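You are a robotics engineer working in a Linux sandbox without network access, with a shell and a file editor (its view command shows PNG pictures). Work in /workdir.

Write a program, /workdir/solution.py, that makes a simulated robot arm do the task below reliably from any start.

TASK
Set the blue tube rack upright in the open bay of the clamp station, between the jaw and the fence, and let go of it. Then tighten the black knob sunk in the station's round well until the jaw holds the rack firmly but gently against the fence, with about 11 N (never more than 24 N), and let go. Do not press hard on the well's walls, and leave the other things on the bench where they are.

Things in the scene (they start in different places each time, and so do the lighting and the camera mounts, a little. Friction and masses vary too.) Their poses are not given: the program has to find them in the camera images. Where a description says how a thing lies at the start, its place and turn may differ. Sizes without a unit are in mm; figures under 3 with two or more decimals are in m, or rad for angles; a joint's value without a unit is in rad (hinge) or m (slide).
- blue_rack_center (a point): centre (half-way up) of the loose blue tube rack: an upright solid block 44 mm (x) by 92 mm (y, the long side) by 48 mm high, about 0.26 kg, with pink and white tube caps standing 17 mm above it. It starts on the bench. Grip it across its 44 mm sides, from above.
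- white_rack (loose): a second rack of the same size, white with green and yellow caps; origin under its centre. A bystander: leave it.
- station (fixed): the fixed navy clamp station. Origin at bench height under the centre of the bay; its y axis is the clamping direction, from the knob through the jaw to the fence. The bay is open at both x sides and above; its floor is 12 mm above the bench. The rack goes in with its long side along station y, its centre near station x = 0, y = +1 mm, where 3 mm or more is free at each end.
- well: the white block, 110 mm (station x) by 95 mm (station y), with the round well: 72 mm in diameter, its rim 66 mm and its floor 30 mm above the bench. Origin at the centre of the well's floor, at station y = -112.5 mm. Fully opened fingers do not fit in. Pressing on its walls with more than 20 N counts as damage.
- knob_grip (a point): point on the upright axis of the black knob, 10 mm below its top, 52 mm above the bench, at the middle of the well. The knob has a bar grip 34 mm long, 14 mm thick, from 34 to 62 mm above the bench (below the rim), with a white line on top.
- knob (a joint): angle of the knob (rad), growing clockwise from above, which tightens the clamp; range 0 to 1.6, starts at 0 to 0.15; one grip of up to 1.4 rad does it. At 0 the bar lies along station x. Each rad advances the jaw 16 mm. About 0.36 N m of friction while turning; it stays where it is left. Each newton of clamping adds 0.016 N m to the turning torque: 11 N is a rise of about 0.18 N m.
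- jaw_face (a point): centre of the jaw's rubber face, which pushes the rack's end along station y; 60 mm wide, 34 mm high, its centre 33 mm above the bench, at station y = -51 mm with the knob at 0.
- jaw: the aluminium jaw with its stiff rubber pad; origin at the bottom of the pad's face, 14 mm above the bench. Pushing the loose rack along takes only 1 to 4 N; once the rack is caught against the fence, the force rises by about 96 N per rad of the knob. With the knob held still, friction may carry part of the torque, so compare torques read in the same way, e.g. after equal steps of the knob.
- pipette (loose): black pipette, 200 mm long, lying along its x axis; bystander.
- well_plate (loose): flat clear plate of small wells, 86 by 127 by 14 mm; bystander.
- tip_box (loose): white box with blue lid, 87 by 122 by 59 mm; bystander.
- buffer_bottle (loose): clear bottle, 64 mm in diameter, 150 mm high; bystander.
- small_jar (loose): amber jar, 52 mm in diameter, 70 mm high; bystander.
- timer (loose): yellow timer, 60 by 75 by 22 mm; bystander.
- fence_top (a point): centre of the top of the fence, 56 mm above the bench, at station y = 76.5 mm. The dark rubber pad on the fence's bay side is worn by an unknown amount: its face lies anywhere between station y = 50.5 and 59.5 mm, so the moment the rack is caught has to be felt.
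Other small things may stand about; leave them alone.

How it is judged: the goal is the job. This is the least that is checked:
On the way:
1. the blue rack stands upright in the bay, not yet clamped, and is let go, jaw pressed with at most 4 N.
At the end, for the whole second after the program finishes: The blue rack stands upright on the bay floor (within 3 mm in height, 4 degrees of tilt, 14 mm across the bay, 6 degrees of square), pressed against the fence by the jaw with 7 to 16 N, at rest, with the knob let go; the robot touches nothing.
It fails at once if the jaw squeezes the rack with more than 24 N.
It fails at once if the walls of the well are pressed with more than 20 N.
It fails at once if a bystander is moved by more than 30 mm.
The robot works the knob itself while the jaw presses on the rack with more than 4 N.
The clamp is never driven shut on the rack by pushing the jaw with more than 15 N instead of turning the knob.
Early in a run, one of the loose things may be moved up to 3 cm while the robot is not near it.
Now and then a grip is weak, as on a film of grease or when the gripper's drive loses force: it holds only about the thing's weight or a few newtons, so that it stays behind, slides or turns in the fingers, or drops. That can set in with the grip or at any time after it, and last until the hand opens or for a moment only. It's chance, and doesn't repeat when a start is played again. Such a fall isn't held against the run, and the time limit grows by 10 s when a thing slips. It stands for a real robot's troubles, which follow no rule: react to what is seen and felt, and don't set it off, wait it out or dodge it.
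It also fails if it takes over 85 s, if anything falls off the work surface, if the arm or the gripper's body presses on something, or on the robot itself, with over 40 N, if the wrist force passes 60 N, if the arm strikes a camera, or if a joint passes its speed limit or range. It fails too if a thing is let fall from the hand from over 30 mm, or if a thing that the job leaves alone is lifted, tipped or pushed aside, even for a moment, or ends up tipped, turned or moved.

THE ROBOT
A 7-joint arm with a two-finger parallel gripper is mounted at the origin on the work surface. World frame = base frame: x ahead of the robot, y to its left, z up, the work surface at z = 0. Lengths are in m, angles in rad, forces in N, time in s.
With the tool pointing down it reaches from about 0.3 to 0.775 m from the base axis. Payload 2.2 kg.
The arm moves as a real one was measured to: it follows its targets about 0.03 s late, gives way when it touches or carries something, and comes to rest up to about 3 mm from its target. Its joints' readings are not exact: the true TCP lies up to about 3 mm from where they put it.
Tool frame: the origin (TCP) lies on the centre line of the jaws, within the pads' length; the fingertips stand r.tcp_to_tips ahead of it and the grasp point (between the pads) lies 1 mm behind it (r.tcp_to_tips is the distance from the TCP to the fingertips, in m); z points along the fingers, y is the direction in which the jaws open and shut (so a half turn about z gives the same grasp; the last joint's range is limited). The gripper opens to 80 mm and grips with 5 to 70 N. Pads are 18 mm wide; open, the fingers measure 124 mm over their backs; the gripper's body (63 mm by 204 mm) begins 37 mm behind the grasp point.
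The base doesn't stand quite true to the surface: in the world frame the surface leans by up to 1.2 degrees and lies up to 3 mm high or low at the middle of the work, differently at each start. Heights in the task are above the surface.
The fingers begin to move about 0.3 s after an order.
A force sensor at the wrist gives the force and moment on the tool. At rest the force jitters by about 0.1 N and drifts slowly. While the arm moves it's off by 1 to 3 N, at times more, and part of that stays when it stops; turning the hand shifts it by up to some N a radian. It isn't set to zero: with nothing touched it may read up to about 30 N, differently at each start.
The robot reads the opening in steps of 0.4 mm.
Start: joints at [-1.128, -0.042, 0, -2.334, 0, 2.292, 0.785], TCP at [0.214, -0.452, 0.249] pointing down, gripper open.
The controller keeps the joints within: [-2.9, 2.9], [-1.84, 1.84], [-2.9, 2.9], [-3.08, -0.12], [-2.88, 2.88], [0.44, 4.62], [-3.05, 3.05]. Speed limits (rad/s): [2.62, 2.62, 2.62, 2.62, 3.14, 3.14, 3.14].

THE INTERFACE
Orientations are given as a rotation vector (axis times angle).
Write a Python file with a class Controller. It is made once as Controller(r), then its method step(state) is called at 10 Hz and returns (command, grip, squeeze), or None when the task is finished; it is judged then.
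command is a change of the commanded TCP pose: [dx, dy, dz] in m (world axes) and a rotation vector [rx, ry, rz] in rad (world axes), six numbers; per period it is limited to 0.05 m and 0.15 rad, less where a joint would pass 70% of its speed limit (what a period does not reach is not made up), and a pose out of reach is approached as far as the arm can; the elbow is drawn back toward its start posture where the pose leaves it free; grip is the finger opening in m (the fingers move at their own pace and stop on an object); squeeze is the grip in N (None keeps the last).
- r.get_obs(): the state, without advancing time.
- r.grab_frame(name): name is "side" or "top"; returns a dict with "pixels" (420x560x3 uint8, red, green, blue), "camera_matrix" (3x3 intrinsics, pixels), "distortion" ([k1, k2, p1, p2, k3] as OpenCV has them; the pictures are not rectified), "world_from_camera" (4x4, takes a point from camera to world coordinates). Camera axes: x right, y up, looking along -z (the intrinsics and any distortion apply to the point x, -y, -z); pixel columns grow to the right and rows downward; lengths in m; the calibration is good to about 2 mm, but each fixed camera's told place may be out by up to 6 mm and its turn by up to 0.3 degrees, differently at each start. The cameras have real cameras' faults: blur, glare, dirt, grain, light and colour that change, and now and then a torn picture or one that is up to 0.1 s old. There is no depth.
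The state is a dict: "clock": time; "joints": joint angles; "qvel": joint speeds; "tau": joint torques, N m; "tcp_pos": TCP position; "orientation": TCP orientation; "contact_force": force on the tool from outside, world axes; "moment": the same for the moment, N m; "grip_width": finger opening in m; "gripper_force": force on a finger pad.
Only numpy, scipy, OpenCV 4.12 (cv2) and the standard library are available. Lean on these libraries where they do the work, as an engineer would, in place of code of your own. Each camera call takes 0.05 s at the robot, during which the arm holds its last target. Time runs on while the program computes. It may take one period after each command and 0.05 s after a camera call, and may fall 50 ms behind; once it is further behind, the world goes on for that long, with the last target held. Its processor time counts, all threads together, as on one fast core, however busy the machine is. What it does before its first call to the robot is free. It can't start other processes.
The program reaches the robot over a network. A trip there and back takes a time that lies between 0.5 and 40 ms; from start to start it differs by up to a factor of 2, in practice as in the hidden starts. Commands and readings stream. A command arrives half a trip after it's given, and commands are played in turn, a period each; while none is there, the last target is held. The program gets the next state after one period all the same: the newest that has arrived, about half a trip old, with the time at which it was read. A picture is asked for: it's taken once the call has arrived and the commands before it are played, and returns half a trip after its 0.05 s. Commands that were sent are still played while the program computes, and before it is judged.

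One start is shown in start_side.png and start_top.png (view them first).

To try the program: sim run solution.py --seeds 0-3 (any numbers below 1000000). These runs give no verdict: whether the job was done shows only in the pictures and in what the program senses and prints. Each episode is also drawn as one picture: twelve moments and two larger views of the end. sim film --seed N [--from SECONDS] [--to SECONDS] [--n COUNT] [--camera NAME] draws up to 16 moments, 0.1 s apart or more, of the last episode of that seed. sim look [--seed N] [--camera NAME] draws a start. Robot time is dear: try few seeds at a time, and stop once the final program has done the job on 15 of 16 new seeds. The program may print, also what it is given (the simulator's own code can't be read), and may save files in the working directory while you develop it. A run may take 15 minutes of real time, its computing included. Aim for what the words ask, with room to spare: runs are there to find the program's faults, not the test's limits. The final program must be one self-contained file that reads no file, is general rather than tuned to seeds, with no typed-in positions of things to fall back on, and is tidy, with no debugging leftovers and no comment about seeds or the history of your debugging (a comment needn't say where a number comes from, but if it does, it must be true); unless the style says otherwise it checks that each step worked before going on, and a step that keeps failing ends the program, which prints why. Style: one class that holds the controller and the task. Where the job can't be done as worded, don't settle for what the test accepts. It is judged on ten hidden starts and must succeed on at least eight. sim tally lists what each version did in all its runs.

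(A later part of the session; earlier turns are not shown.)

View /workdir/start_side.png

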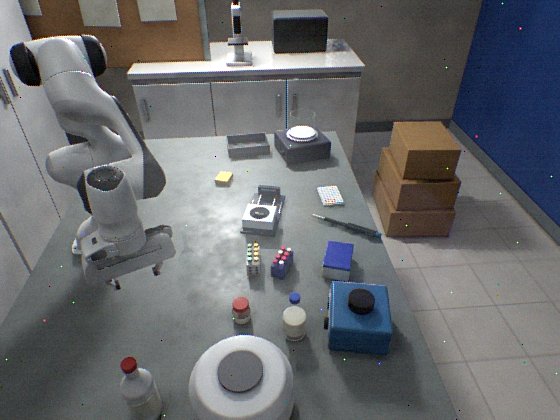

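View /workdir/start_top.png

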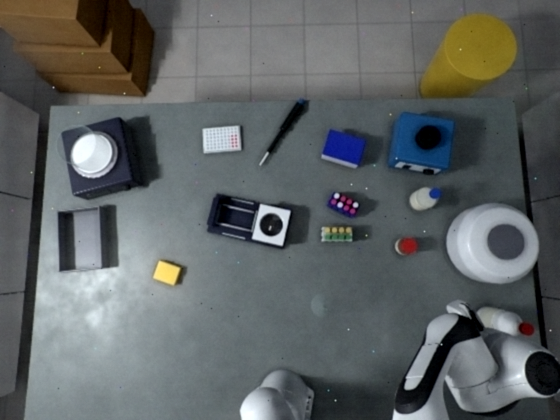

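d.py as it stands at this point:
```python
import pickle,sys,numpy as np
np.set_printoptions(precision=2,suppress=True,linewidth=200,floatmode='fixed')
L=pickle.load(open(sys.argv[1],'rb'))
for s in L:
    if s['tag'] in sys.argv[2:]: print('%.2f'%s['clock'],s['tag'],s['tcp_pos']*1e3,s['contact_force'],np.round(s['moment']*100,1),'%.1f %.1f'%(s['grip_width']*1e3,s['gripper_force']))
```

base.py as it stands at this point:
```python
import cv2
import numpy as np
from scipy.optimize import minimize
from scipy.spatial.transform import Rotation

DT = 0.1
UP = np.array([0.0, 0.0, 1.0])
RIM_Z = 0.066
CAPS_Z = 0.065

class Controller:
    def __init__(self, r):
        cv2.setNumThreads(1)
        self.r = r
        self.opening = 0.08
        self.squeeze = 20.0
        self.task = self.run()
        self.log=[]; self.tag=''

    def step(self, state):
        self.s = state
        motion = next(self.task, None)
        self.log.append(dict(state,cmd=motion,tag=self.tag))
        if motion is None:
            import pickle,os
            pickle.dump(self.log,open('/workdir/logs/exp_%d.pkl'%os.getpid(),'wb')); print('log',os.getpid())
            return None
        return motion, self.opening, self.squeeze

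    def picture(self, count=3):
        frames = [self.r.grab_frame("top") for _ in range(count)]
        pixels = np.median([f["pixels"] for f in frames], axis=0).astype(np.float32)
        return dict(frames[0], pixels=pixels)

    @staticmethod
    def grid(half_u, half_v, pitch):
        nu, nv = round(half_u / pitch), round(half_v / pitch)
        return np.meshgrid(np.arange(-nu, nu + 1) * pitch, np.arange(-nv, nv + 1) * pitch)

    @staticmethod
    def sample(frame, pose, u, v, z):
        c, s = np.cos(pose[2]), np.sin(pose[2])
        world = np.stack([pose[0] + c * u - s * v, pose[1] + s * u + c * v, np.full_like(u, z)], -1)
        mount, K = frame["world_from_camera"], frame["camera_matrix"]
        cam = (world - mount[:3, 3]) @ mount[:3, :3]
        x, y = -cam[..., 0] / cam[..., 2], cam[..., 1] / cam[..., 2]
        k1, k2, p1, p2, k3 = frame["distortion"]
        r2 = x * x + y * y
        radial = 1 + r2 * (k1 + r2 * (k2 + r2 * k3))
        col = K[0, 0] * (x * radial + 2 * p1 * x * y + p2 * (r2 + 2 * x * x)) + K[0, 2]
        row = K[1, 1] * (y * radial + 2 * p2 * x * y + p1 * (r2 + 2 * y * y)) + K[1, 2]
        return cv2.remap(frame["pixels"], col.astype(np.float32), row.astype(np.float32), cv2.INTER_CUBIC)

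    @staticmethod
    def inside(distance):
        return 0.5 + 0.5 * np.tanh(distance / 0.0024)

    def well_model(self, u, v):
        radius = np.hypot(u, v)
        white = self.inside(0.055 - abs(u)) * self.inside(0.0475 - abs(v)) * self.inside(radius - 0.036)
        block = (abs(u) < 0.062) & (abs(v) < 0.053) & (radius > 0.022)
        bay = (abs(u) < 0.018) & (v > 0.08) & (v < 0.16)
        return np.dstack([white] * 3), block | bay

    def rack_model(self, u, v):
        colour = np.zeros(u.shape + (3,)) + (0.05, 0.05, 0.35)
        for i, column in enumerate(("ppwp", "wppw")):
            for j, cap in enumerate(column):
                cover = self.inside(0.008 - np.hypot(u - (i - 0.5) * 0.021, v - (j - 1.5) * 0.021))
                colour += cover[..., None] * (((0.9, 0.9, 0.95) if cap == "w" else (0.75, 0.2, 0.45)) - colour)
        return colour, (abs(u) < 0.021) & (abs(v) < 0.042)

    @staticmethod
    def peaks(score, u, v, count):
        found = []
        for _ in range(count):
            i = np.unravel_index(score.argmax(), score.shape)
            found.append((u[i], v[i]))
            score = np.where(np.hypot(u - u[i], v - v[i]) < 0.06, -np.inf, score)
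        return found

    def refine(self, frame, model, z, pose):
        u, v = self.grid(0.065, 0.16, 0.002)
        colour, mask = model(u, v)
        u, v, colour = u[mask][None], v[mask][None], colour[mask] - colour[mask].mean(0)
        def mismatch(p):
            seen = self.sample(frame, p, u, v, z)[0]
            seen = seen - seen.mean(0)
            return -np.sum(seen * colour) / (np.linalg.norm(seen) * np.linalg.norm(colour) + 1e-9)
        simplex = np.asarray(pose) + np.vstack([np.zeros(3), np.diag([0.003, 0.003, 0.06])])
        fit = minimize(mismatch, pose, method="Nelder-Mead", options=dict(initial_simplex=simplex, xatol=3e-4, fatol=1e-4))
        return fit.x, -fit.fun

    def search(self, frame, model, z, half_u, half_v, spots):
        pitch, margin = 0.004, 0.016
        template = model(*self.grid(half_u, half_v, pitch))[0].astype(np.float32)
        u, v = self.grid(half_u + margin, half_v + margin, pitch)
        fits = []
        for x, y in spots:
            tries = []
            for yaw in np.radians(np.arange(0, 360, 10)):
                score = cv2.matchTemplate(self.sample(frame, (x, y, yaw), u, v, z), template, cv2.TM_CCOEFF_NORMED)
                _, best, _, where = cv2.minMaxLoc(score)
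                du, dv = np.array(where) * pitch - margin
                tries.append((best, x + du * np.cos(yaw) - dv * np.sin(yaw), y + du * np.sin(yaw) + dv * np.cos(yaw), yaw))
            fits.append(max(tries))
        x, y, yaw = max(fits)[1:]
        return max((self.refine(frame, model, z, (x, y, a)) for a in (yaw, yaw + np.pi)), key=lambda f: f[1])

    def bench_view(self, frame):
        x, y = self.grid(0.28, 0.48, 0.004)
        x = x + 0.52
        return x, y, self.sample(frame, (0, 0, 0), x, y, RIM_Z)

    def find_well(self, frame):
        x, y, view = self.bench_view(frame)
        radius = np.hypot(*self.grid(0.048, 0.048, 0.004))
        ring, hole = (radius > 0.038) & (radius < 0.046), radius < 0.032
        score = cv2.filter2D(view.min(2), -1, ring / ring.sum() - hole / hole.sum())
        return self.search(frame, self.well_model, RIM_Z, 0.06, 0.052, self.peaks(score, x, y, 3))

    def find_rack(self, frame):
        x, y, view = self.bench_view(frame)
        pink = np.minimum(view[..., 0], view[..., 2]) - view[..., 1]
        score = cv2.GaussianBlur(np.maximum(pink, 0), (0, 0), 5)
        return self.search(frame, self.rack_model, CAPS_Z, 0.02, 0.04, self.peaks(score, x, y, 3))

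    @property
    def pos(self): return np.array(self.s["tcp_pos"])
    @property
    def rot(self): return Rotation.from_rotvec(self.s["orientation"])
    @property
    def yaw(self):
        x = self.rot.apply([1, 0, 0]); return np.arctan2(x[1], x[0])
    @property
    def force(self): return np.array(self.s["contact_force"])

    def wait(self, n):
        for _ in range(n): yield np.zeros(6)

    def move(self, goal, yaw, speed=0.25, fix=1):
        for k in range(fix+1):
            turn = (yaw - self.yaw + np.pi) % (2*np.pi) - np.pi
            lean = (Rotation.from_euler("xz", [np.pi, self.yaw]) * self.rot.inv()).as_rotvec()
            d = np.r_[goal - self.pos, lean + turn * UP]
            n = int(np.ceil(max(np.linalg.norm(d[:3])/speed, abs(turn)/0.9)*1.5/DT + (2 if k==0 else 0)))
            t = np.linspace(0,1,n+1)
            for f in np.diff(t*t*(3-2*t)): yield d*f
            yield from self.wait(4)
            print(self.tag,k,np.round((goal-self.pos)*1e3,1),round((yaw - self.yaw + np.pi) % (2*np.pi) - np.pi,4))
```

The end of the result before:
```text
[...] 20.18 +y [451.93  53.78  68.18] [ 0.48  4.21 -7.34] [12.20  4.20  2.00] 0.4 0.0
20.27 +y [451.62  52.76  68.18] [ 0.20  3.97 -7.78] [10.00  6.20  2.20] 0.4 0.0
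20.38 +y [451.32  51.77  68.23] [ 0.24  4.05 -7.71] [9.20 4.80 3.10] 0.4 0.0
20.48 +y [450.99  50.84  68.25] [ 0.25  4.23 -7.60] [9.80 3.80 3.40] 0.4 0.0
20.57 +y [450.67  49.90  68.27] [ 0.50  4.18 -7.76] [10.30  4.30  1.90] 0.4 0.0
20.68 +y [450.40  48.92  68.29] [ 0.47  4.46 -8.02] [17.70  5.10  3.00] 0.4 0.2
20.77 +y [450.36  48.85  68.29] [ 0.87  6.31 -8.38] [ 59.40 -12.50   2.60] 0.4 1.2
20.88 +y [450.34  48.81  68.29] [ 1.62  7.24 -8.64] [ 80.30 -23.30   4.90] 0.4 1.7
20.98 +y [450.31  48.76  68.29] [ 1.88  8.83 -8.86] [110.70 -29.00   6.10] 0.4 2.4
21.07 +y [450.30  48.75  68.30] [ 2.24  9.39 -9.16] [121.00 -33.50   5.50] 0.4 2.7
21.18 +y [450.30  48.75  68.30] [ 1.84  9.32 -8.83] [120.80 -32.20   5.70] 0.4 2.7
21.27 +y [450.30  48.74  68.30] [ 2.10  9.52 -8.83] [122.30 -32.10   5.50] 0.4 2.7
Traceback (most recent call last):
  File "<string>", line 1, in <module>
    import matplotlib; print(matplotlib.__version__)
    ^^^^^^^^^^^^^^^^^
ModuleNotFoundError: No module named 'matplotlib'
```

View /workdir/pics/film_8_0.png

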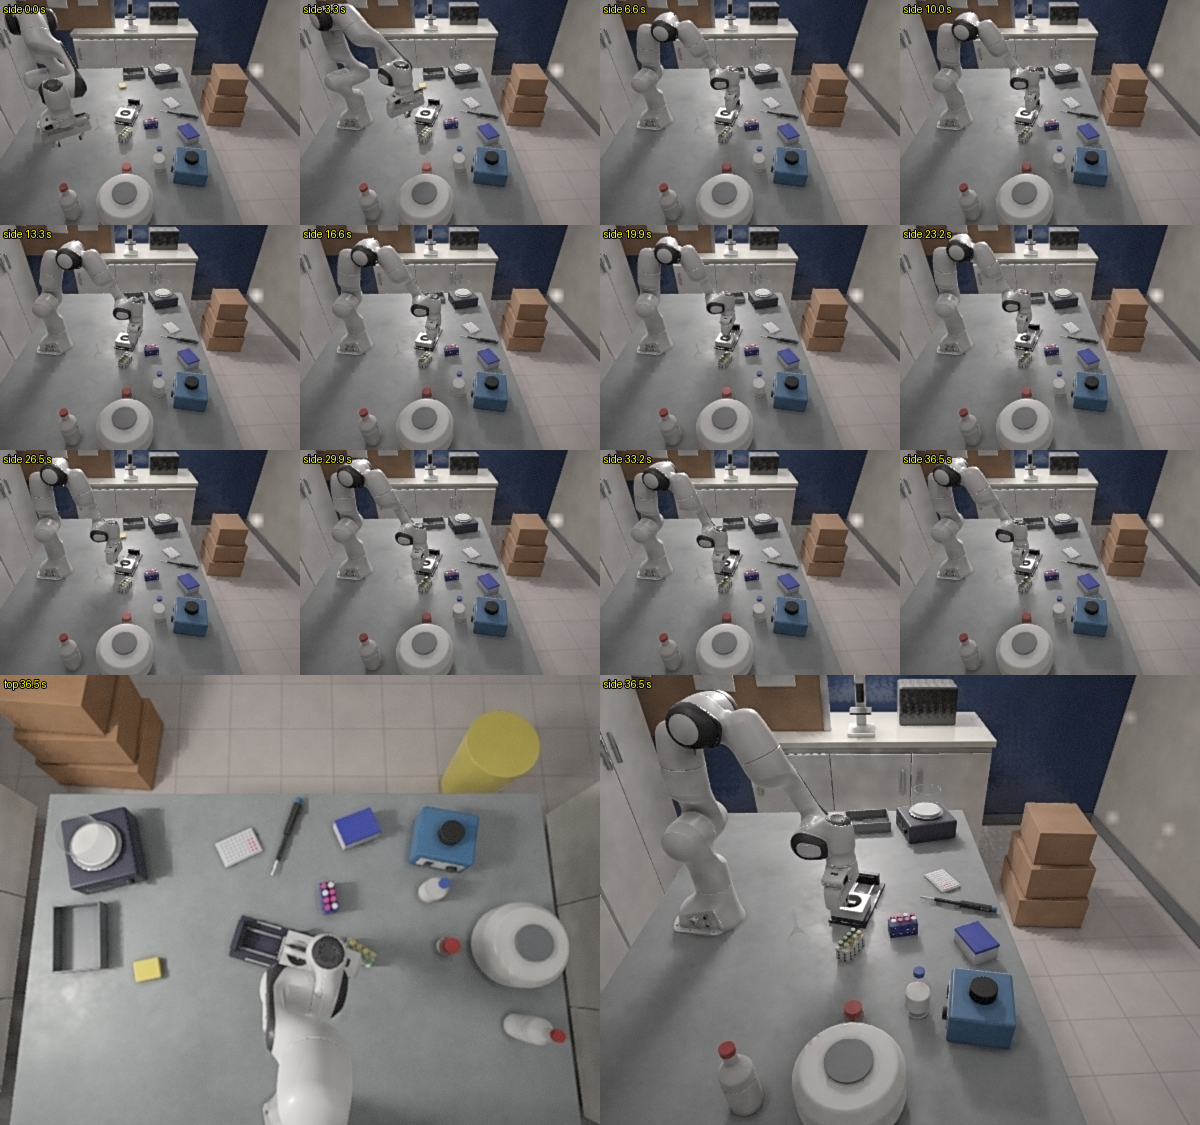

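```bash
cd /workdir; cat > solution.py <<'E'
"""Set the blue tube rack in the clamp station and tighten the knob to about 11 N.

The top camera finds the station and the rack. Three light touches on the well's block then
measure where the station is for the arm, which also corrects the camera's offset at the rack.
The clamping force is read from the rise of the wrist torque while the knob turns steadily.
"""
import cv2
import numpy as np
from scipy.optimize import minimize
from scipy.spatial.transform import Rotation

DT = 0.1
UP = np.array([0.0, 0.0, 1.0])

# Scene, in m. Station coordinates are taken from the well's axis, at bench height.
RIM_Z = 0.066
BLOCK_HALF = (0.055, 0.0475)
BAY_Y = 0.114
BAY_FLOOR_Z = 0.012
CAPS_Z = 0.065
RACK_WIDTH = 0.044
BAR_WIDTH = 0.014

# Hand.
FINGER_HALF = (0.0089, 0.0142)  # half extent of the shut fingers along tool x and y, at the TCP
SENSOR_TO_TCP = 0.21
OPEN = 0.08
KNOB_OPENING = 0.023
RACK_SQUEEZE = 50.0
KNOB_SQUEEZE = 65.0

# TCP heights above what the thing stands on.
RACK_GRIP_Z = 0.036
KNOB_GRIP_Z = 0.051
CARRY_Z = 0.128
TRAVEL_Z = 0.21

# Knob.
KNOB_START = 0.075
KNOB_STEP = 0.01
KNOB_LIMIT = 1.45
TORQUE_PER_NEWTON = 0.016
CLAMP_FORCE = 11.0

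MIN_MATCH = 0.78


class TaskFailed(Exception):
    """A step kept failing; the message says which."""


class Controller:
    """The task is written as a generator that yields one motion command per period."""

    def __init__(self, r):
        cv2.setNumThreads(1)
        self.r = r
        self.state = None
        self.opening = OPEN
        self.squeeze = 20.0
        self.well = None  # the well's axis at bench height, in the arm's coordinates
        self.station_yaw = 0.0
        self.camera_offset = np.zeros(2)  # from where the camera sees a thing to where the arm finds it
        self.task = self.run()

    def step(self, state):
        self.state = state
        try:
            return next(self.task), self.opening, self.squeeze
        except TaskFailed as reason:
            self.say(f"giving up: {reason}")
        except StopIteration:
            pass
        return None

    def say(self, text):
        print(f"[{self.state['clock']:5.1f} s] {text}")

    # ---------------------------------------------------------------- the task

    def run(self):
        self.home = self.pos
        yield from self.sight_station()
        yield from self.touch_station()
        yield from self.load_rack()
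        yield from self.tighten()
        self.say("done")

    def sight_station(self):
        self.opening = 0.0
        for _ in range(4):
            frame = self.picture()
            pose, match = self.find_well(frame)
            yield from self.wait(1)
            if match > MIN_MATCH:
                self.well, self.station_yaw = np.r_[pose[:2], 0.0], self.wrap(pose[2])
                self.first_rack = self.find_rack(frame)[0]
                return
        raise TaskFailed("the station is not seen")

    def touch_station(self):
        """Correct the station's place by touching the top and two sides of the well's block."""
        yaw = self.hand_yaw(self.station_yaw, self.well)
        seen = self.well.copy()
        tips = self.r.tcp_to_tips
        corner = (0.042, 0.034)
        yield from self.move([self.at(*corner, TRAVEL_Z), self.at(*corner, RIM_Z + tips + 0.014)], yaw, speed=0.4)
        if not (yield from self.feel(-UP, 0.03, 0.014)):
            raise TaskFailed("the top of the well's block is not felt")
        self.well[2] = self.pos[2] - tips - RIM_Z
        for axis in (1, 0):
            outward = np.eye(3)[axis]
            touch = BLOCK_HALF[axis] + FINGER_HALF[axis]
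            start = np.array([0.025, 0.025, RIM_Z])
            start[axis] = touch + 0.014
            start = self.at(*start)
            back = self.pos if axis == 1 else self.pos + 0.003 * normal
            normal = self.to_world(outward)
            clear = start[2] + 0.022
            if not (yield from self.move([np.r_[back[:2], clear], np.r_[start[:2], clear], start], yaw, 0.12, guard=7)):
                raise TaskFailed("no room for the fingers beside the well's block")
            if not (yield from self.feel(-normal, 0.032, 0.014)):
                raise TaskFailed("a side of the well's block is not felt")
            self.well += ((self.pos - self.well) @ normal - touch) * normal
        self.camera_offset = (self.well - seen)[:2]
        self.say(f"station touched, {np.round((self.well - seen) * 1000, 1)} mm from where it was seen")
        yield from self.move([self.pos + 0.004 * normal + 0.03 * UP], yaw, 0.12, settle=0)

    def load_rack(self):
        """Pick and place until the camera shows the rack standing in the bay."""
        near = self.first_rack[:2]
        for attempt in range(5):
            rack, rack_yaw = yield from self.sight_rack(near)
            if self.seated(rack, rack_yaw):
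                return
            if attempt == 4:
                break
            if (yield from self.pick(rack, rack_yaw)):
                yield from self.place(rack)
            near = self.pos[:2]
        raise TaskFailed("the rack could not be set in the bay")

    def sight_rack(self, near):
        """Swing the arm out of the top camera's view of `near` and locate the rack."""
        bearing = np.arctan2(near[1], near[0])
        side = -1.0 if bearing > 0 else 1.0
        aside = side * max(0.15, side * bearing + 0.55)
        lookout = np.array([0.48 * np.cos(aside), 0.48 * np.sin(aside), TRAVEL_Z])
        self.opening = OPEN
        for spot in (lookout, lookout, self.home, self.home):
            above = np.r_[self.pos[:2], TRAVEL_Z]
            yield from self.move([above, spot], self.hand_yaw(self.station_yaw, spot), speed=0.4, settle=2)
            frame = self.picture()
            pose, match = self.find_rack(frame)
            pose, match, base = self.fit_level(frame, pose, match)
            self.say(f"rack match {match:.2f} {pose} {base}")
            if match > MIN_MATCH:
                yield from self.wait(1)
                return np.r_[pose[:2] + self.camera_offset, self.well[2] + base], pose[2]
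        raise TaskFailed("the rack is not seen standing upright")

    def fit_level(self, frame, pose, match):
        """Refit the rack's pose if it stands on the station, where its caps are higher."""
        for base, half_x, y_range in ((RIM_Z, 0.055, (-0.048, 0.048)), (BAY_FLOOR_Z, 0.062, (0.048, 0.19))):
            eye = frame["world_from_camera"][:3, 3]
            raised = pose[:2] + (eye[:2] - pose[:2]) * base / (eye[2] - CAPS_Z)
            x, y, _ = self.to_station(np.r_[raised + self.camera_offset, 0.0])
            if abs(x) < half_x and y_range[0] < y < y_range[1]:
                return *self.refine(frame, self.rack_model, CAPS_Z + base, np.r_[raised, pose[2]]), base
        return pose, match, 0.0

    def seated(self, rack, rack_yaw):
        x, y, _ = self.to_station(rack)
        skew = self.wrap(2 * (rack_yaw - self.station_yaw)) / 2
        self.say(f"rack at x {x * 1000:.1f} mm, y {(y - BAY_Y) * 1000:.1f} mm, {np.degrees(skew):.1f} deg from the bay")
        return abs(x) < 0.01 and -0.008 < y - BAY_Y < 0.013 and abs(skew) < np.radians(5)

    def pick(self, rack, rack_yaw):
        """Grip the rack across its narrow sides. False leaves the hand open and empty."""
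        yaw = self.hand_yaw(rack_yaw + np.pi / 2, rack)
        hover = rack + 0.095 * UP
        self.opening = 0.07
        yield from self.move([np.r_[rack[:2], TRAVEL_Z], hover], yaw, speed=0.4)
        if not (yield from self.move([rack + RACK_GRIP_Z * UP], yaw, 0.07, guard=6)):
            self.say("the hand met something on its way down to the rack")
            return False
        yield from self.grip(RACK_SQUEEZE)
        if self.holds_rack():
            return True
        self.say(f"the fingers closed to {self.width * 1000:.1f} mm, not on the rack's sides")
        yield from self.release(0.07)
        return False

    def holds_rack(self):
        return abs(self.width - RACK_WIDTH) < 0.003

    def place(self, origin):
        """Carry the gripped rack to the bay and let go of it there, or wherever is safe if that fails."""
        pick_yaw, pick_pos = self.yaw, self.pos
        yaw = self.hand_yaw(self.station_yaw + np.pi / 2, self.at(0, BAY_Y, 0))
        top = max(self.well[2] + CARRY_Z, self.pos[2] + 0.04)
        lifted = np.r_[self.pos[:2], top]
        over = np.r_[self.at(0, BAY_Y, 0)[:2], top]
        carried = ((yield from self.move([lifted], pick_yaw, 0.15, check=self.holds_rack, settle=0))
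                   and (yield from self.move([over], yaw, 0.25, check=self.holds_rack)))
        if carried and (yield from self.lower_into_bay(yaw)):
            self.say("rack set down in the bay")
        elif self.width > 0.01:
            self.say("the rack does not sit right in the fingers: putting it back")
            path = [np.r_[self.pos[:2], top], lifted]
            if np.linalg.norm(self.pos[:2] - lifted[:2]) > 0.01:
                yield from self.move(path, pick_yaw, 0.25)
            yield from self.feel(-UP, self.pos[2] - pick_pos[2] + 0.015, 0.035)
        else:
            self.say("the rack slipped out of the fingers")
        yield from self.release(0.07)

    def lower_into_bay(self, yaw):
        """Lower the rack to the bay's floor, stepping away from the jaw or fence if it lands on one."""
        along = self.to_world([0, 1, 0])
        floor = self.well[2] + BAY_FLOOR_Z + RACK_GRIP_Z
        y = BAY_Y
        for _ in range(3):
            yield from self.move([self.at(0, y, RACK_GRIP_Z + RIM_Z + 0.004)], yaw, 0.1, guard=6)
            force, moment = self.force, self.moment
            if not (yield from self.feel(-UP, self.pos[2] - floor + 0.015, 0.025)) or not self.holds_rack():
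                return False
            self.say(f"contact {(self.pos[2] - floor) * 1000:.1f} mm above the expected floor")
            if self.pos[2] < floor + 0.028:
                return True
            about_tcp = self.moment - moment + np.cross(SENSOR_TO_TCP * UP, self.force - force)
            y -= 0.0035 * np.sign(np.cross(along, UP) @ about_tcp)
            yield from self.move([self.pos + 0.01 * UP], yaw, 0.1, settle=0)
        return False

    def tighten(self):
        zero_yaw = self.hand_yaw(self.station_yaw - 0.7, self.well) + 0.7
        angle = KNOB_START
        self.opening = KNOB_OPENING
        yield from self.move([self.at(0, 0, TRAVEL_Z), self.at(0, 0, RIM_Z + 0.02)], zero_yaw - angle, speed=0.4)
        yield from self.move([self.at(0, 0, RIM_Z + 0.014)], zero_yaw - angle, 0.05)
        if not (yield from self.move([self.at(0, 0, KNOB_GRIP_Z)], zero_yaw - angle, 0.035, guard=5)):
            raise TaskFailed("blocked")
        tare = []
        for _ in range(5):
            yield from self.wait(1)
            tare.append(self.moment[2])
        tare = np.mean(tare)
        yield from self.grip(KNOB_SQUEEZE)
        torques, free = [], []
        while True:
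            yield np.r_[0, 0, 0, -KNOB_STEP * UP]
            angle = self.wrap(zero_yaw - self.yaw)
            torques.append(self.moment[2] - tare)
            if 0.15 < angle < 0.33:
                free.append(torques[-1])
            if angle > 0.4 and np.mean(torques[-2:]) - np.mean(free) > (CLAMP_FORCE - 2) * TORQUE_PER_NEWTON:
                break
            if angle > KNOB_LIMIT:
                break
        yield from self.wait(8)
        self.say(f"knob {angle:.3f} free {np.mean(free):.3f}")
        yield from self.release(KNOB_OPENING)
        yield from self.move([self.pos + 0.08 * UP], self.yaw, 0.1)

    # ---------------------------------------------------------------- state and frames

    @property
    def pos(self):
        return np.array(self.state["tcp_pos"])

    @property
    def rotation(self):
        return Rotation.from_rotvec(self.state["orientation"])

    @property
    def yaw(self):
        x_axis = self.rotation.apply([1, 0, 0])
        return np.arctan2(x_axis[1], x_axis[0])

    @property
    def force(self):
        return np.array(self.state["contact_force"])

    @property
    def moment(self):
        return np.array(self.state["moment"])

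    @property
    def width(self):
        return self.state["grip_width"]

    @staticmethod
    def wrap(angle):
        return (angle + np.pi) % (2 * np.pi) - np.pi

    def to_world(self, direction):
        return Rotation.from_euler("z", self.station_yaw).apply(direction)

    def to_station(self, point):
        return Rotation.from_euler("z", -self.station_yaw).apply(point - self.well)

    def at(self, x, y, z):
        return self.well + self.to_world([x, y, z])

    def last_joint(self, yaw, point):
        """About where the last joint stands with the hand pointing down over `point`."""
        bearing = np.arctan2(point[1], point[0])
        return self.wrap(bearing - yaw + np.pi / 4)

    def hand_yaw(self, yaw, point):
        """Of `yaw` and its half turn, the nearer one that keeps the last joint well within range."""
        options = [a for a in (yaw, yaw + np.pi) if abs(self.last_joint(a, point)) < 2.1]
        return min(options, key=lambda a: abs(self.last_joint(a, point) - self.state["joints"][6]))

    # ---------------------------------------------------------------- motion

    def wait(self, periods):
        for _ in range(periods):
            yield np.zeros(6)

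    def move(self, waypoints, yaw, speed, guard=np.inf, check=None, settle=3):
        """Go smoothly through the waypoints while turning the hand to `yaw`, pointing down.

        Stops and returns False if the force changes by more than `guard` or `check` turns false.
        """
        points = np.vstack([self.pos, *waypoints])
        knots = np.r_[0, np.cumsum(np.linalg.norm(np.diff(points, axis=0), axis=1) + 1e-6)]
        turn = (np.arctan2(points[-1, 1], points[-1, 0]) - np.arctan2(points[0, 1], points[0, 0])
                - self.last_joint(yaw, points[-1]) + self.last_joint(self.yaw, points[0]))
        lean = (Rotation.from_euler("xz", [np.pi, self.yaw]) * self.rotation.inv()).as_rotvec()
        periods = int(np.ceil(max(knots[-1] / speed, abs(turn) / 1.2) / DT)) + 3
        ramp = np.minimum(np.minimum(np.arange(1, periods + 1), np.arange(periods, 0, -1)), 4)
        progress = np.r_[0, np.cumsum(ramp)] / ramp.sum()
        path = np.column_stack([np.interp(progress * knots[-1], knots, axis) for axis in points.T])
        commands = np.diff(np.hstack([path, np.outer(progress, lean + turn * UP)]), axis=0)
        start_force = self.force
        for command in np.vstack([commands, np.zeros((settle, 6))]):
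            yield command
            if np.linalg.norm(self.force - start_force) > guard or (check and not check()):
                yield from self.wait(2)
                return False
        return True

    def feel(self, direction, travel, speed, threshold=3.0):
        """Creep along `direction` until something pushes back. False if nothing does within `travel`."""
        start, recent = self.pos, [self.force]
        for _ in range(int(travel / speed / DT) + 10):
            yield np.r_[direction * speed * DT, 0, 0, 0]
            if (np.median(recent[-12:], axis=0) - self.force) @ direction > threshold:
                yield from self.wait(2)
                return True
            if (self.pos - start) @ direction > travel:
                break
            recent.append(self.force)
        return False

    def grip(self, squeeze):
        self.opening, self.squeeze = 0.0, squeeze
        yield from self.wait_for_fingers()

    def release(self, opening):
        self.opening = opening
        yield from self.wait_for_fingers()

    def wait_for_fingers(self):
        yield from self.wait(5)
        for _ in range(15):
            before = self.width
            yield from self.wait(1)
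            if abs(self.width - before) < 0.0006:
                return

E
python3 - <<'E'
b=open('/workdir/base.py').read()
v=b[b.index('    def picture'):b.index('    @property')].rstrip()+'\n'
open('/workdir/solution.py','a').write('    # ---------------------------------------------------------------- vision\n\n'+v)
E
cat > mk.sh <<'E'
# builds dev.py = solution.py + logging
cp solution.py dev.py; cat >> dev.py <<'F'

import pickle,os,time
_C=Controller
class Controller(_C):
    log=None
    def picture(s,*a,**k):
        f=_C.picture(s,*a,**k); s.__dict__.setdefault('pics',[]).append(dict(f,pixels=f['pixels'].astype(np.uint8))); return f
    def step(s,st):
        if s.log is None:
            s.log=[]; s.name='%d_%d'%(time.time()%100000,os.getpid()); print('log',s.name); s.f=open('/workdir/logs/%s.pkl'%s.name,'wb')
        o=_C.step(s,st)
        g=s.task; names=[]
        while g is not None and hasattr(g,'gi_code'): names.append(g.gi_code.co_name); g=g.gi_yieldfrom
        pickle.dump(dict(st,cmd=None if o is None else o[0],tag='/'.join(names[1:]),pics=s.__dict__.pop('pics',[])),s.f); s.f.flush()
        return o
F
E
cat > d.py <<'E'
import pickle,sys,numpy as np
from scipy.spatial.transform import Rotation as R
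np.set_printoptions(precision=1,suppress=True,linewidth=200,floatmode='fixed')
def load(n):
    f=open('logs/%s.pkl'%n,'rb');L=[]
    try:
        while 1:L.append(pickle.load(f))
    except EOFError: return L
def yaw(s):
    x=R.from_rotvec(s['orientation']).apply([1,0,0]);return np.arctan2(x[1],x[0])
if __name__=='__main__':
  L=load(sys.argv[1]);last=None
  for s in L:
    if len(sys.argv)==2:
        if s['tag']!=last: print('%.1f'%s['clock'],s['tag'],s['tcp_pos']*1e3,s['contact_force']);last=s['tag']
    elif float(sys.argv[2])<=s['clock']<=float(sys.argv[3]): print('%.1f'%s['clock'],s['tag'][-14:],s['tcp_pos']*1e3,'%.3f'%yaw(s),s['contact_force'],s['moment']*100,'%.1f %.1f t7 %.2f'%(s['grip_width']*1e3,s['gripper_force'],s['tau'][6]))
E
sh mk.sh; sim run dev.py --seeds 0,1
```

```text
seed 0: ran (6.02 s, 0.51 s of it while the program computed)
  peaks (forces smoothed over 0.04 s; joint_speed as a share of its limit): {'wrist_N': 10.11, 'joint_speed': 0.43}
  printed:
    log 27172_5476
    [  4.7 s] giving up: no room for the fingers beside the well's block
seed 1: ran (6.87 s, 0.42 s of it while the program computed)
  peaks (forces smoothed over 0.04 s; joint_speed as a share of its limit): {'wrist_N': 8.43, 'joint_speed': 0.46}
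  printed:
    log 27172_5477
    [  5.5 s] giving up: no room for the fingers beside the well's block
seed 0 drawn, picture: /workdir/pics/film_10_0.png
seed 1 drawn, picture: /workdir/pics/film_10_1.png
2 run
```

```bash
cd /workdir; python3 d.py 27172_5476 2.5 6
```

```text
2.5 h_station/move [482.5  16.9 171.2] -0.385 [ 0.2  5.5 -5.9] [27.3 -2.1  2.5] 0.4 0.0 t7 0.09
2.6 h_station/move [480.1   8.9 126.3] -0.346 [ -0.6   2.2 -10.9] [-8.3 13.0  0.6] 0.4 0.0 t7 0.22
2.7 h_station/move [480.6   7.8  98.1] -0.316 [ -0.3   3.6 -11.1] [0.2 7.7 2.3] 0.4 0.0 t7 0.15
2.8 h_station/move [481.9  11.1  89.1] -0.299 [ 0.4  4.6 -8.6] [12.8  6.8  1.9] 0.4 0.0 t7 0.07
2.9 h_station/move [482.2  12.2  87.5] -0.294 [ 0.1  4.3 -7.8] [13.6  8.3  2.7] 0.4 0.0 t7 0.09
3.0 h_station/move [482.7  10.6  87.5] -0.297 [ 0.0  3.8 -7.5] [8.4 4.7 0.5] 0.4 0.0 t7 -0.19
3.1 h_station/feel [482.8  10.0  87.5] -0.297 [ 0.4  4.3 -7.8] [9.5 5.7 2.6] 0.4 0.0 t7 -0.11
3.2 h_station/feel [482.8  10.7  87.2] -0.296 [-0.0  4.2 -8.2] [11.6  8.6  0.9] 0.4 0.0 t7 -0.14
3.3 h_station/feel [482.8  10.8  86.7] -0.297 [ 0.3  4.1 -7.9] [11.8  5.6  0.7] 0.4 0.0 t7 -0.15
3.4 h_station/feel [482.7  10.4  85.7] -0.297 [-0.2  3.8 -7.6] [9.8 7.0 1.8] 0.4 0.0 t7 -0.13
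3.5 h_station/feel [482.5  10.4  84.0] -0.297 [ 0.2  4.3 -8.1] [10.2  5.7  2.4] 0.4 0.0 t7 -0.12
3.6 h_station/feel [482.4  10.5  82.3] -0.297 [-0.1  4.3 -8.2] [11.0  6.3  3.3] 0.4 0.0 t7 -0.14
3.7 h_station/feel [482.4  10.5  81.1] -0.297 [ 0.0  4.0 -7.9] [10.4  5.3  2.5] 0.4 0.0 t7 -0.13
3.8 h_station/feel [482.3  10.5  79.8] -0.297 [ 0.0  4.0 -8.1] [10.2  5.5  2.7] 0.4 0.0 t7 -0.14
3.9 h_station/feel [482.2  10.5  78.3] -0.297 [ 0.3  4.3 -8.0] [9.4 6.0 2.6] 0.4 0.0 t7 -0.13
4.0 h_station/feel [482.1  10.5  76.8] -0.297 [ 0.2  4.5 -7.8] [9.3 5.6 2.0] 0.4 0.0 t7 -0.14
4.1 tion/feel/wait [482.1  10.5  76.6] -0.296 [-3.8  3.8  0.5] [ 4.3 90.2  5.2] 0.4 4.1 t7 -0.09
4.2 tion/feel/wait [482.1  10.5  76.6] -0.296 [-4.2  4.1  1.6] [20.2 96.7  5.3] 0.4 4.7 t7 -0.10
4.3 h_station/move [482.1  10.5  76.6] -0.296 [-4.1  4.1  1.3] [18.6 97.9  7.9] 0.4 4.7 t7 -0.09
4.4 h_station/move [482.2  10.5  76.7] -0.296 [-2.6  4.2 -4.2] [ 9.2 67.5  4.6] 0.4 1.7 t7 -0.12
4.5 tion/move/wait [483.0  10.6  78.1] -0.297 [ 0.1  4.1 -8.9] [9.6 8.2 1.4] 0.4 0.0 t7 -0.16
4.6 tion/move/wait [484.1  10.5  83.0] -0.296 [ 0.3  4.2 -7.0] [8.4 4.7 2.8] 0.4 0.0 t7 -0.11
4.7  [483.6  10.6  84.1] -0.296 [ 0.2  4.1 -7.5] [11.2  5.8  3.8] 0.4 0.0 t7 -0.13
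```

```bash
cd /workdir; python3 - <<'E'
s=open('solution.py').read()
a=s.index('    def wait(self');b=s.index('    def grip(self')
s=s[:a]+'''    def wait(self, periods):
        for _ in range(periods):
            yield np.zeros(6)

    def nudge(self, shift, turn=0.0):
        """Change the commanded pose for one period."""
        self.target = self.target + shift
        self.target_yaw += turn
        yield np.r_[shift, turn * UP]

    def move(self, waypoints, yaw=None, speed=0.12, guard=np.inf, check=None, settle=True):
        """Go through the waypoints, rounding the corners, and turn to `yaw` on the longest level leg.

        Stops and returns False if the force changes by more than `guard` or `check` turns false.
        """
        yaw = self.target_yaw if yaw is None else yaw
        points = np.vstack([self.target, *waypoints])
        wrist = self.last_joint(yaw, points[-1]) - self.last_joint(self.target_yaw, points[0])
        turn = self.bearing(points[-1]) - self.bearing(points[0]) - wrist
        legs = np.diff(points, axis=0)
        turning_leg = np.linalg.norm(legs[:, :2], axis=1).argmax()
        steps = []
        for i, leg in enumerate(legs):
            share = float(i == turning_leg)
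            time = max(np.linalg.norm(leg) / speed, abs(leg[2]) / 0.2, share * abs(wrist) / 1.4, DT)
            periods = int(np.ceil(time / DT))
            steps += [np.r_[leg, share * turn] / periods] * periods
        steps = np.column_stack([np.convolve(axis, np.ones(4) / 4) for axis in np.transpose(steps)])
        start_force = self.force
        for step in np.vstack([steps, np.zeros((3 if settle else 0, 4))]):
            yield from self.nudge(step[:3], step[3])
            if np.linalg.norm(self.force - start_force) > guard:
                yield from self.unload()
                return False
            if check and not check():
                yield from self.wait(3)
                return False
        if settle:
            yield from self.trim()
        return True

    def trim(self):
        """Make up for what the arm, at rest in free air, has not reached."""
        shift = self.target - self.pos
        turn = (Rotation.from_euler("xz", [np.pi, self.target_yaw]) * self.rotation.inv()).as_rotvec()
        if np.linalg.norm(shift) > 0.002 or np.linalg.norm(turn) > 0.012:
            for _ in range(3):
                yield np.r_[shift, turn] / 3
            yield from self.wait(2)

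    def unload(self):
        """Take the commanded position back to where the arm was stopped."""
        yield from self.nudge(self.pos - self.target)
        yield from self.wait(2)

    def feel(self, direction, travel, speed, threshold=3.0):
        """Creep along `direction` until something pushes back, then ease off.

        Returns the TCP position at the touch and the change of moment about the TCP, or None.
        """
        start, forces, moments = self.pos, [self.force], [self.moment]
        while (self.target - start) @ direction < travel:
            yield from self.nudge(direction * speed * DT)
            force = self.force - np.median(forces[-12:], axis=0)
            if -force @ direction > threshold:
                moment = self.moment - np.median(moments[-12:], axis=0) + np.cross(SENSOR_TO_TCP * UP, force)
                touch = self.pos
                yield from self.unload()
                return touch, moment
            forces.append(self.force)
            moments.append(self.moment)
        return None

'''+s[b:]
a=s.index('    def touch_station');b=s.index('    def load_rack')
s=s[:a]+'''    def touch_station(self):
        """Correct the station's place by touching the top and two sides of the well's block."""
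        seen = self.well.copy()
        tips = self.r.tcp_to_tips
        above = [self.at(0.04, 0.034, TRAVEL_Z), self.at(0.04, 0.034, RIM_Z + tips + 0.015)]
        yield from self.move(above, self.hand_yaw(self.station_yaw, self.well), speed=0.4)
        felt = yield from self.feel(-UP, 0.033, 0.014)
        if not felt:
            raise TaskFailed("the top of the well's block is not felt")
        self.well[2] = felt[0][2] - tips - RIM_Z
        back = np.zeros(3)
        for axis in (1, 0):
            reach = BLOCK_HALF[axis] + FINGER_HALF[axis]
            start = np.full(3, 0.03)
            start[axis], start[2] = reach + 0.014, RIM_Z
            start, normal = self.at(*start), self.to_world(np.eye(3)[axis])
            clear = start[2] + 0.022
            yield from self.move([np.r_[(self.target + back)[:2], clear]], settle=False)
            yield from self.move([np.r_[start[:2], clear]], speed=0.2, settle=False)
            if not (yield from self.move([start], speed=0.06, guard=6)):
                raise TaskFailed("no room for the fingers beside the well's block")
            felt = yield from self.feel(-normal, 0.034, 0.014)
            if not felt:
                raise TaskFailed("a side of the well's block is not felt")
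            self.well += ((felt[0] - self.well) @ normal - reach) * normal
            back = 0.006 * normal
        yield from self.move([self.target + back + 0.025 * UP], settle=False)
        self.camera_offset = (self.well - seen)[:2]
        self.say(f"station touched, {np.round((self.well - seen) * 1000, 1)} mm from where it was seen")

'''+s[b:]
s=s.replace('''        self.home = self.pos
''','''        self.home = self.target = self.pos
        self.target_yaw = self.yaw
''')
s=s.replace('''        bearing = np.arctan2(near[1], near[0])
''','''        bearing = self.bearing(near)
''')
s=s.replace('''        bearing = np.arctan2(point[1], point[0])
        return self.wrap(bearing - yaw + np.pi / 4)''','''        return self.wrap(self.bearing(point) - yaw + np.pi / 4)''')
s=s.replace('''    def to_world(''','''    @staticmethod
    def bearing(point):
        return np.arctan2(point[1], point[0])

    def to_world(''')
s=s.replace("above = np.r_[self.pos[:2], TRAVEL_Z]","above = np.r_[self.target[:2], TRAVEL_Z]").replace(", speed=0.4, settle=2)",", speed=0.4)")
s=s.replace("self.move([rack + RACK_GRIP_Z * UP], yaw, 0.07, guard=6)","self.move([rack + RACK_GRIP_Z * UP], speed=0.06, guard=6)")
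a=s.index('    def place(');b=s.index('    def tighten')
s=s[:a]+'''    def place(self):
        """Carry the gripped rack to the bay and let go of it there, or put it back if that fails."""
        pick_pos, pick_yaw = self.target, self.target_yaw
        over = self.at(0, BAY_Y, CARRY_Z)
        over[2] = max(over[2], pick_pos[2] + 0.04)
        lifted = np.r_[pick_pos[:2], over[2]]
        yaw = self.hand_yaw(self.station_yaw + np.pi / 2, over)
        if ((yield from self.move([lifted], speed=0.15, check=self.holds_rack, settle=False))
                and (yield from self.move([over], yaw, 0.25, check=self.holds_rack))
                and (yield from self.lower_into_bay())):
            self.say("rack set down in the bay")
        elif self.width > 0.01:
            self.say("the rack does not sit right in the fingers: putting it back")
            if np.linalg.norm(self.target[:2] - lifted[:2]) > 0.005:
                yield from self.move([np.r_[self.target[:2], over[2]]], settle=False)
                yield from self.move([lifted], pick_yaw, 0.25)
            yield from self.feel(-UP, self.target[2] - pick_pos[2] + 0.012, 0.035)
        else:
            self.say("the rack slipped out of the fingers")
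        yield from self.release(0.07)

    def lower_into_bay(self):
        """Lower the rack to the bay's floor, stepping away from the jaw or fence if it lands on one."""
        along = self.to_world([0, 1, 0])
        floor = self.well[2] + BAY_FLOOR_Z + RACK_GRIP_Z
        y = BAY_Y
        for _ in range(3):
            yield from self.move([self.at(0, y, RACK_GRIP_Z + RIM_Z + 0.004)], speed=0.06, guard=6)
            felt = yield from self.feel(-UP, self.target[2] - floor + 0.018, 0.025, threshold=4.5)
            if not felt or not self.holds_rack():
                return False
            touch, moment = felt
            self.say(f"contact {(touch[2] - floor) * 1000:.1f} mm above the expected floor {moment}")
            if touch[2] < floor + 0.028:
                return True
            y -= 0.0035 * np.sign(np.cross(along, UP) @ moment)
            yield from self.move([self.target + 0.01 * UP], settle=False)
        return False

'''+s[b:]
s=s.replace("self.place(rack)","self.place()")
s=s.replace('''        yield from self.move([self.at(0, 0, RIM_Z + 0.014)], zero_yaw - angle, 0.05)
''','').replace("self.at(0, 0, RIM_Z + 0.02)]","self.at(0, 0, RIM_Z + 0.018)]").replace("[self.at(0, 0, KNOB_GRIP_Z)], zero_yaw - angle, 0.035, guard=5","[self.at(0, 0, KNOB_GRIP_Z)], speed=0.03, guard=5")
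s=s.replace("yield np.r_[0, 0, 0, -KNOB_STEP * UP]","yield from self.nudge(np.zeros(3), -KNOB_STEP)").replace("self.move([self.pos + 0.08 * UP], self.yaw, 0.1)","self.move([self.target + 0.08 * UP])")
open('solution.py','w').write(s)
E
sh mk.sh; sim run dev.py --seeds 0,1
```

```text
seed 0: ran (50.51 s, 0.57 s of it while the program computed)
  peaks (forces smoothed over 0.04 s; joint_speed as a share of its limit): {'wrist_N': 7.28, 'joint_speed': 0.4}
  printed:
    log 27241_6706
    [ 13.1 s] station touched, [-4.9  0.3  2.6] mm from where it was seen
    [ 15.3 s] rack match 0.91 [ 0.60008521 -0.09835492  4.86660047] 0.0
    [ 15.7 s] rack at x 186.2 mm, y -151.0 mm, -64.3 deg from the bay
    [ 27.0 s] contact 2.4 mm above the expected floor [ 0.12093763 -0.23655876 -0.00354906]
    [ 27.0 s] rack set down in the bay
    [ 30.5 s] rack match 0.92 [0.46677683 0.1035922  5.98380302] 0.012
    [ 31.0 s] rack at x -0.1 mm, y 3.5 mm, -0.3 deg from the bay
    [ 47.3 s] knob 1.155 free 0.358
    [ 49.2 s] done
seed 1: ran (50.46 s, 0.72 s of it while the program computed)
  peaks (forces smoothed over 0.04 s; joint_speed as a share of its limit): {'wrist_N': 5.63, 'joint_speed': 0.63}
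  printed:
    log 27241_6705
    [ 14.1 s] station touched, [ 3.4 -6.1 -1. ] mm from where it was seen
    [ 15.9 s] rack match 0.91 [ 0.5812837  -0.17584593  0.08236158] 0.0
    [ 16.3 s] rack at x -92.3 mm, y -443.3 mm, -11.0 deg from the bay
    [ 29.0 s] contact 1.4 mm above the expected floor [0.25453343 0.23409426 0.0371548 ]
    [ 29.0 s] rack set down in the bay
    [ 32.7 s] rack match 0.83 [0.5509938  0.27842283 3.42140713] 0.012
    [ 33.1 s] rack at x 1.6 mm, y 2.2 mm, 0.3 deg from the bay
    [ 47.2 s] knob 0.854 free 0.364
    [ 49.1 s] done
seed 0 drawn, picture: /workdir/pics/film_12_0.png
seed 1 drawn, picture: /workdir/pics/film_12_1.png
2 run
```

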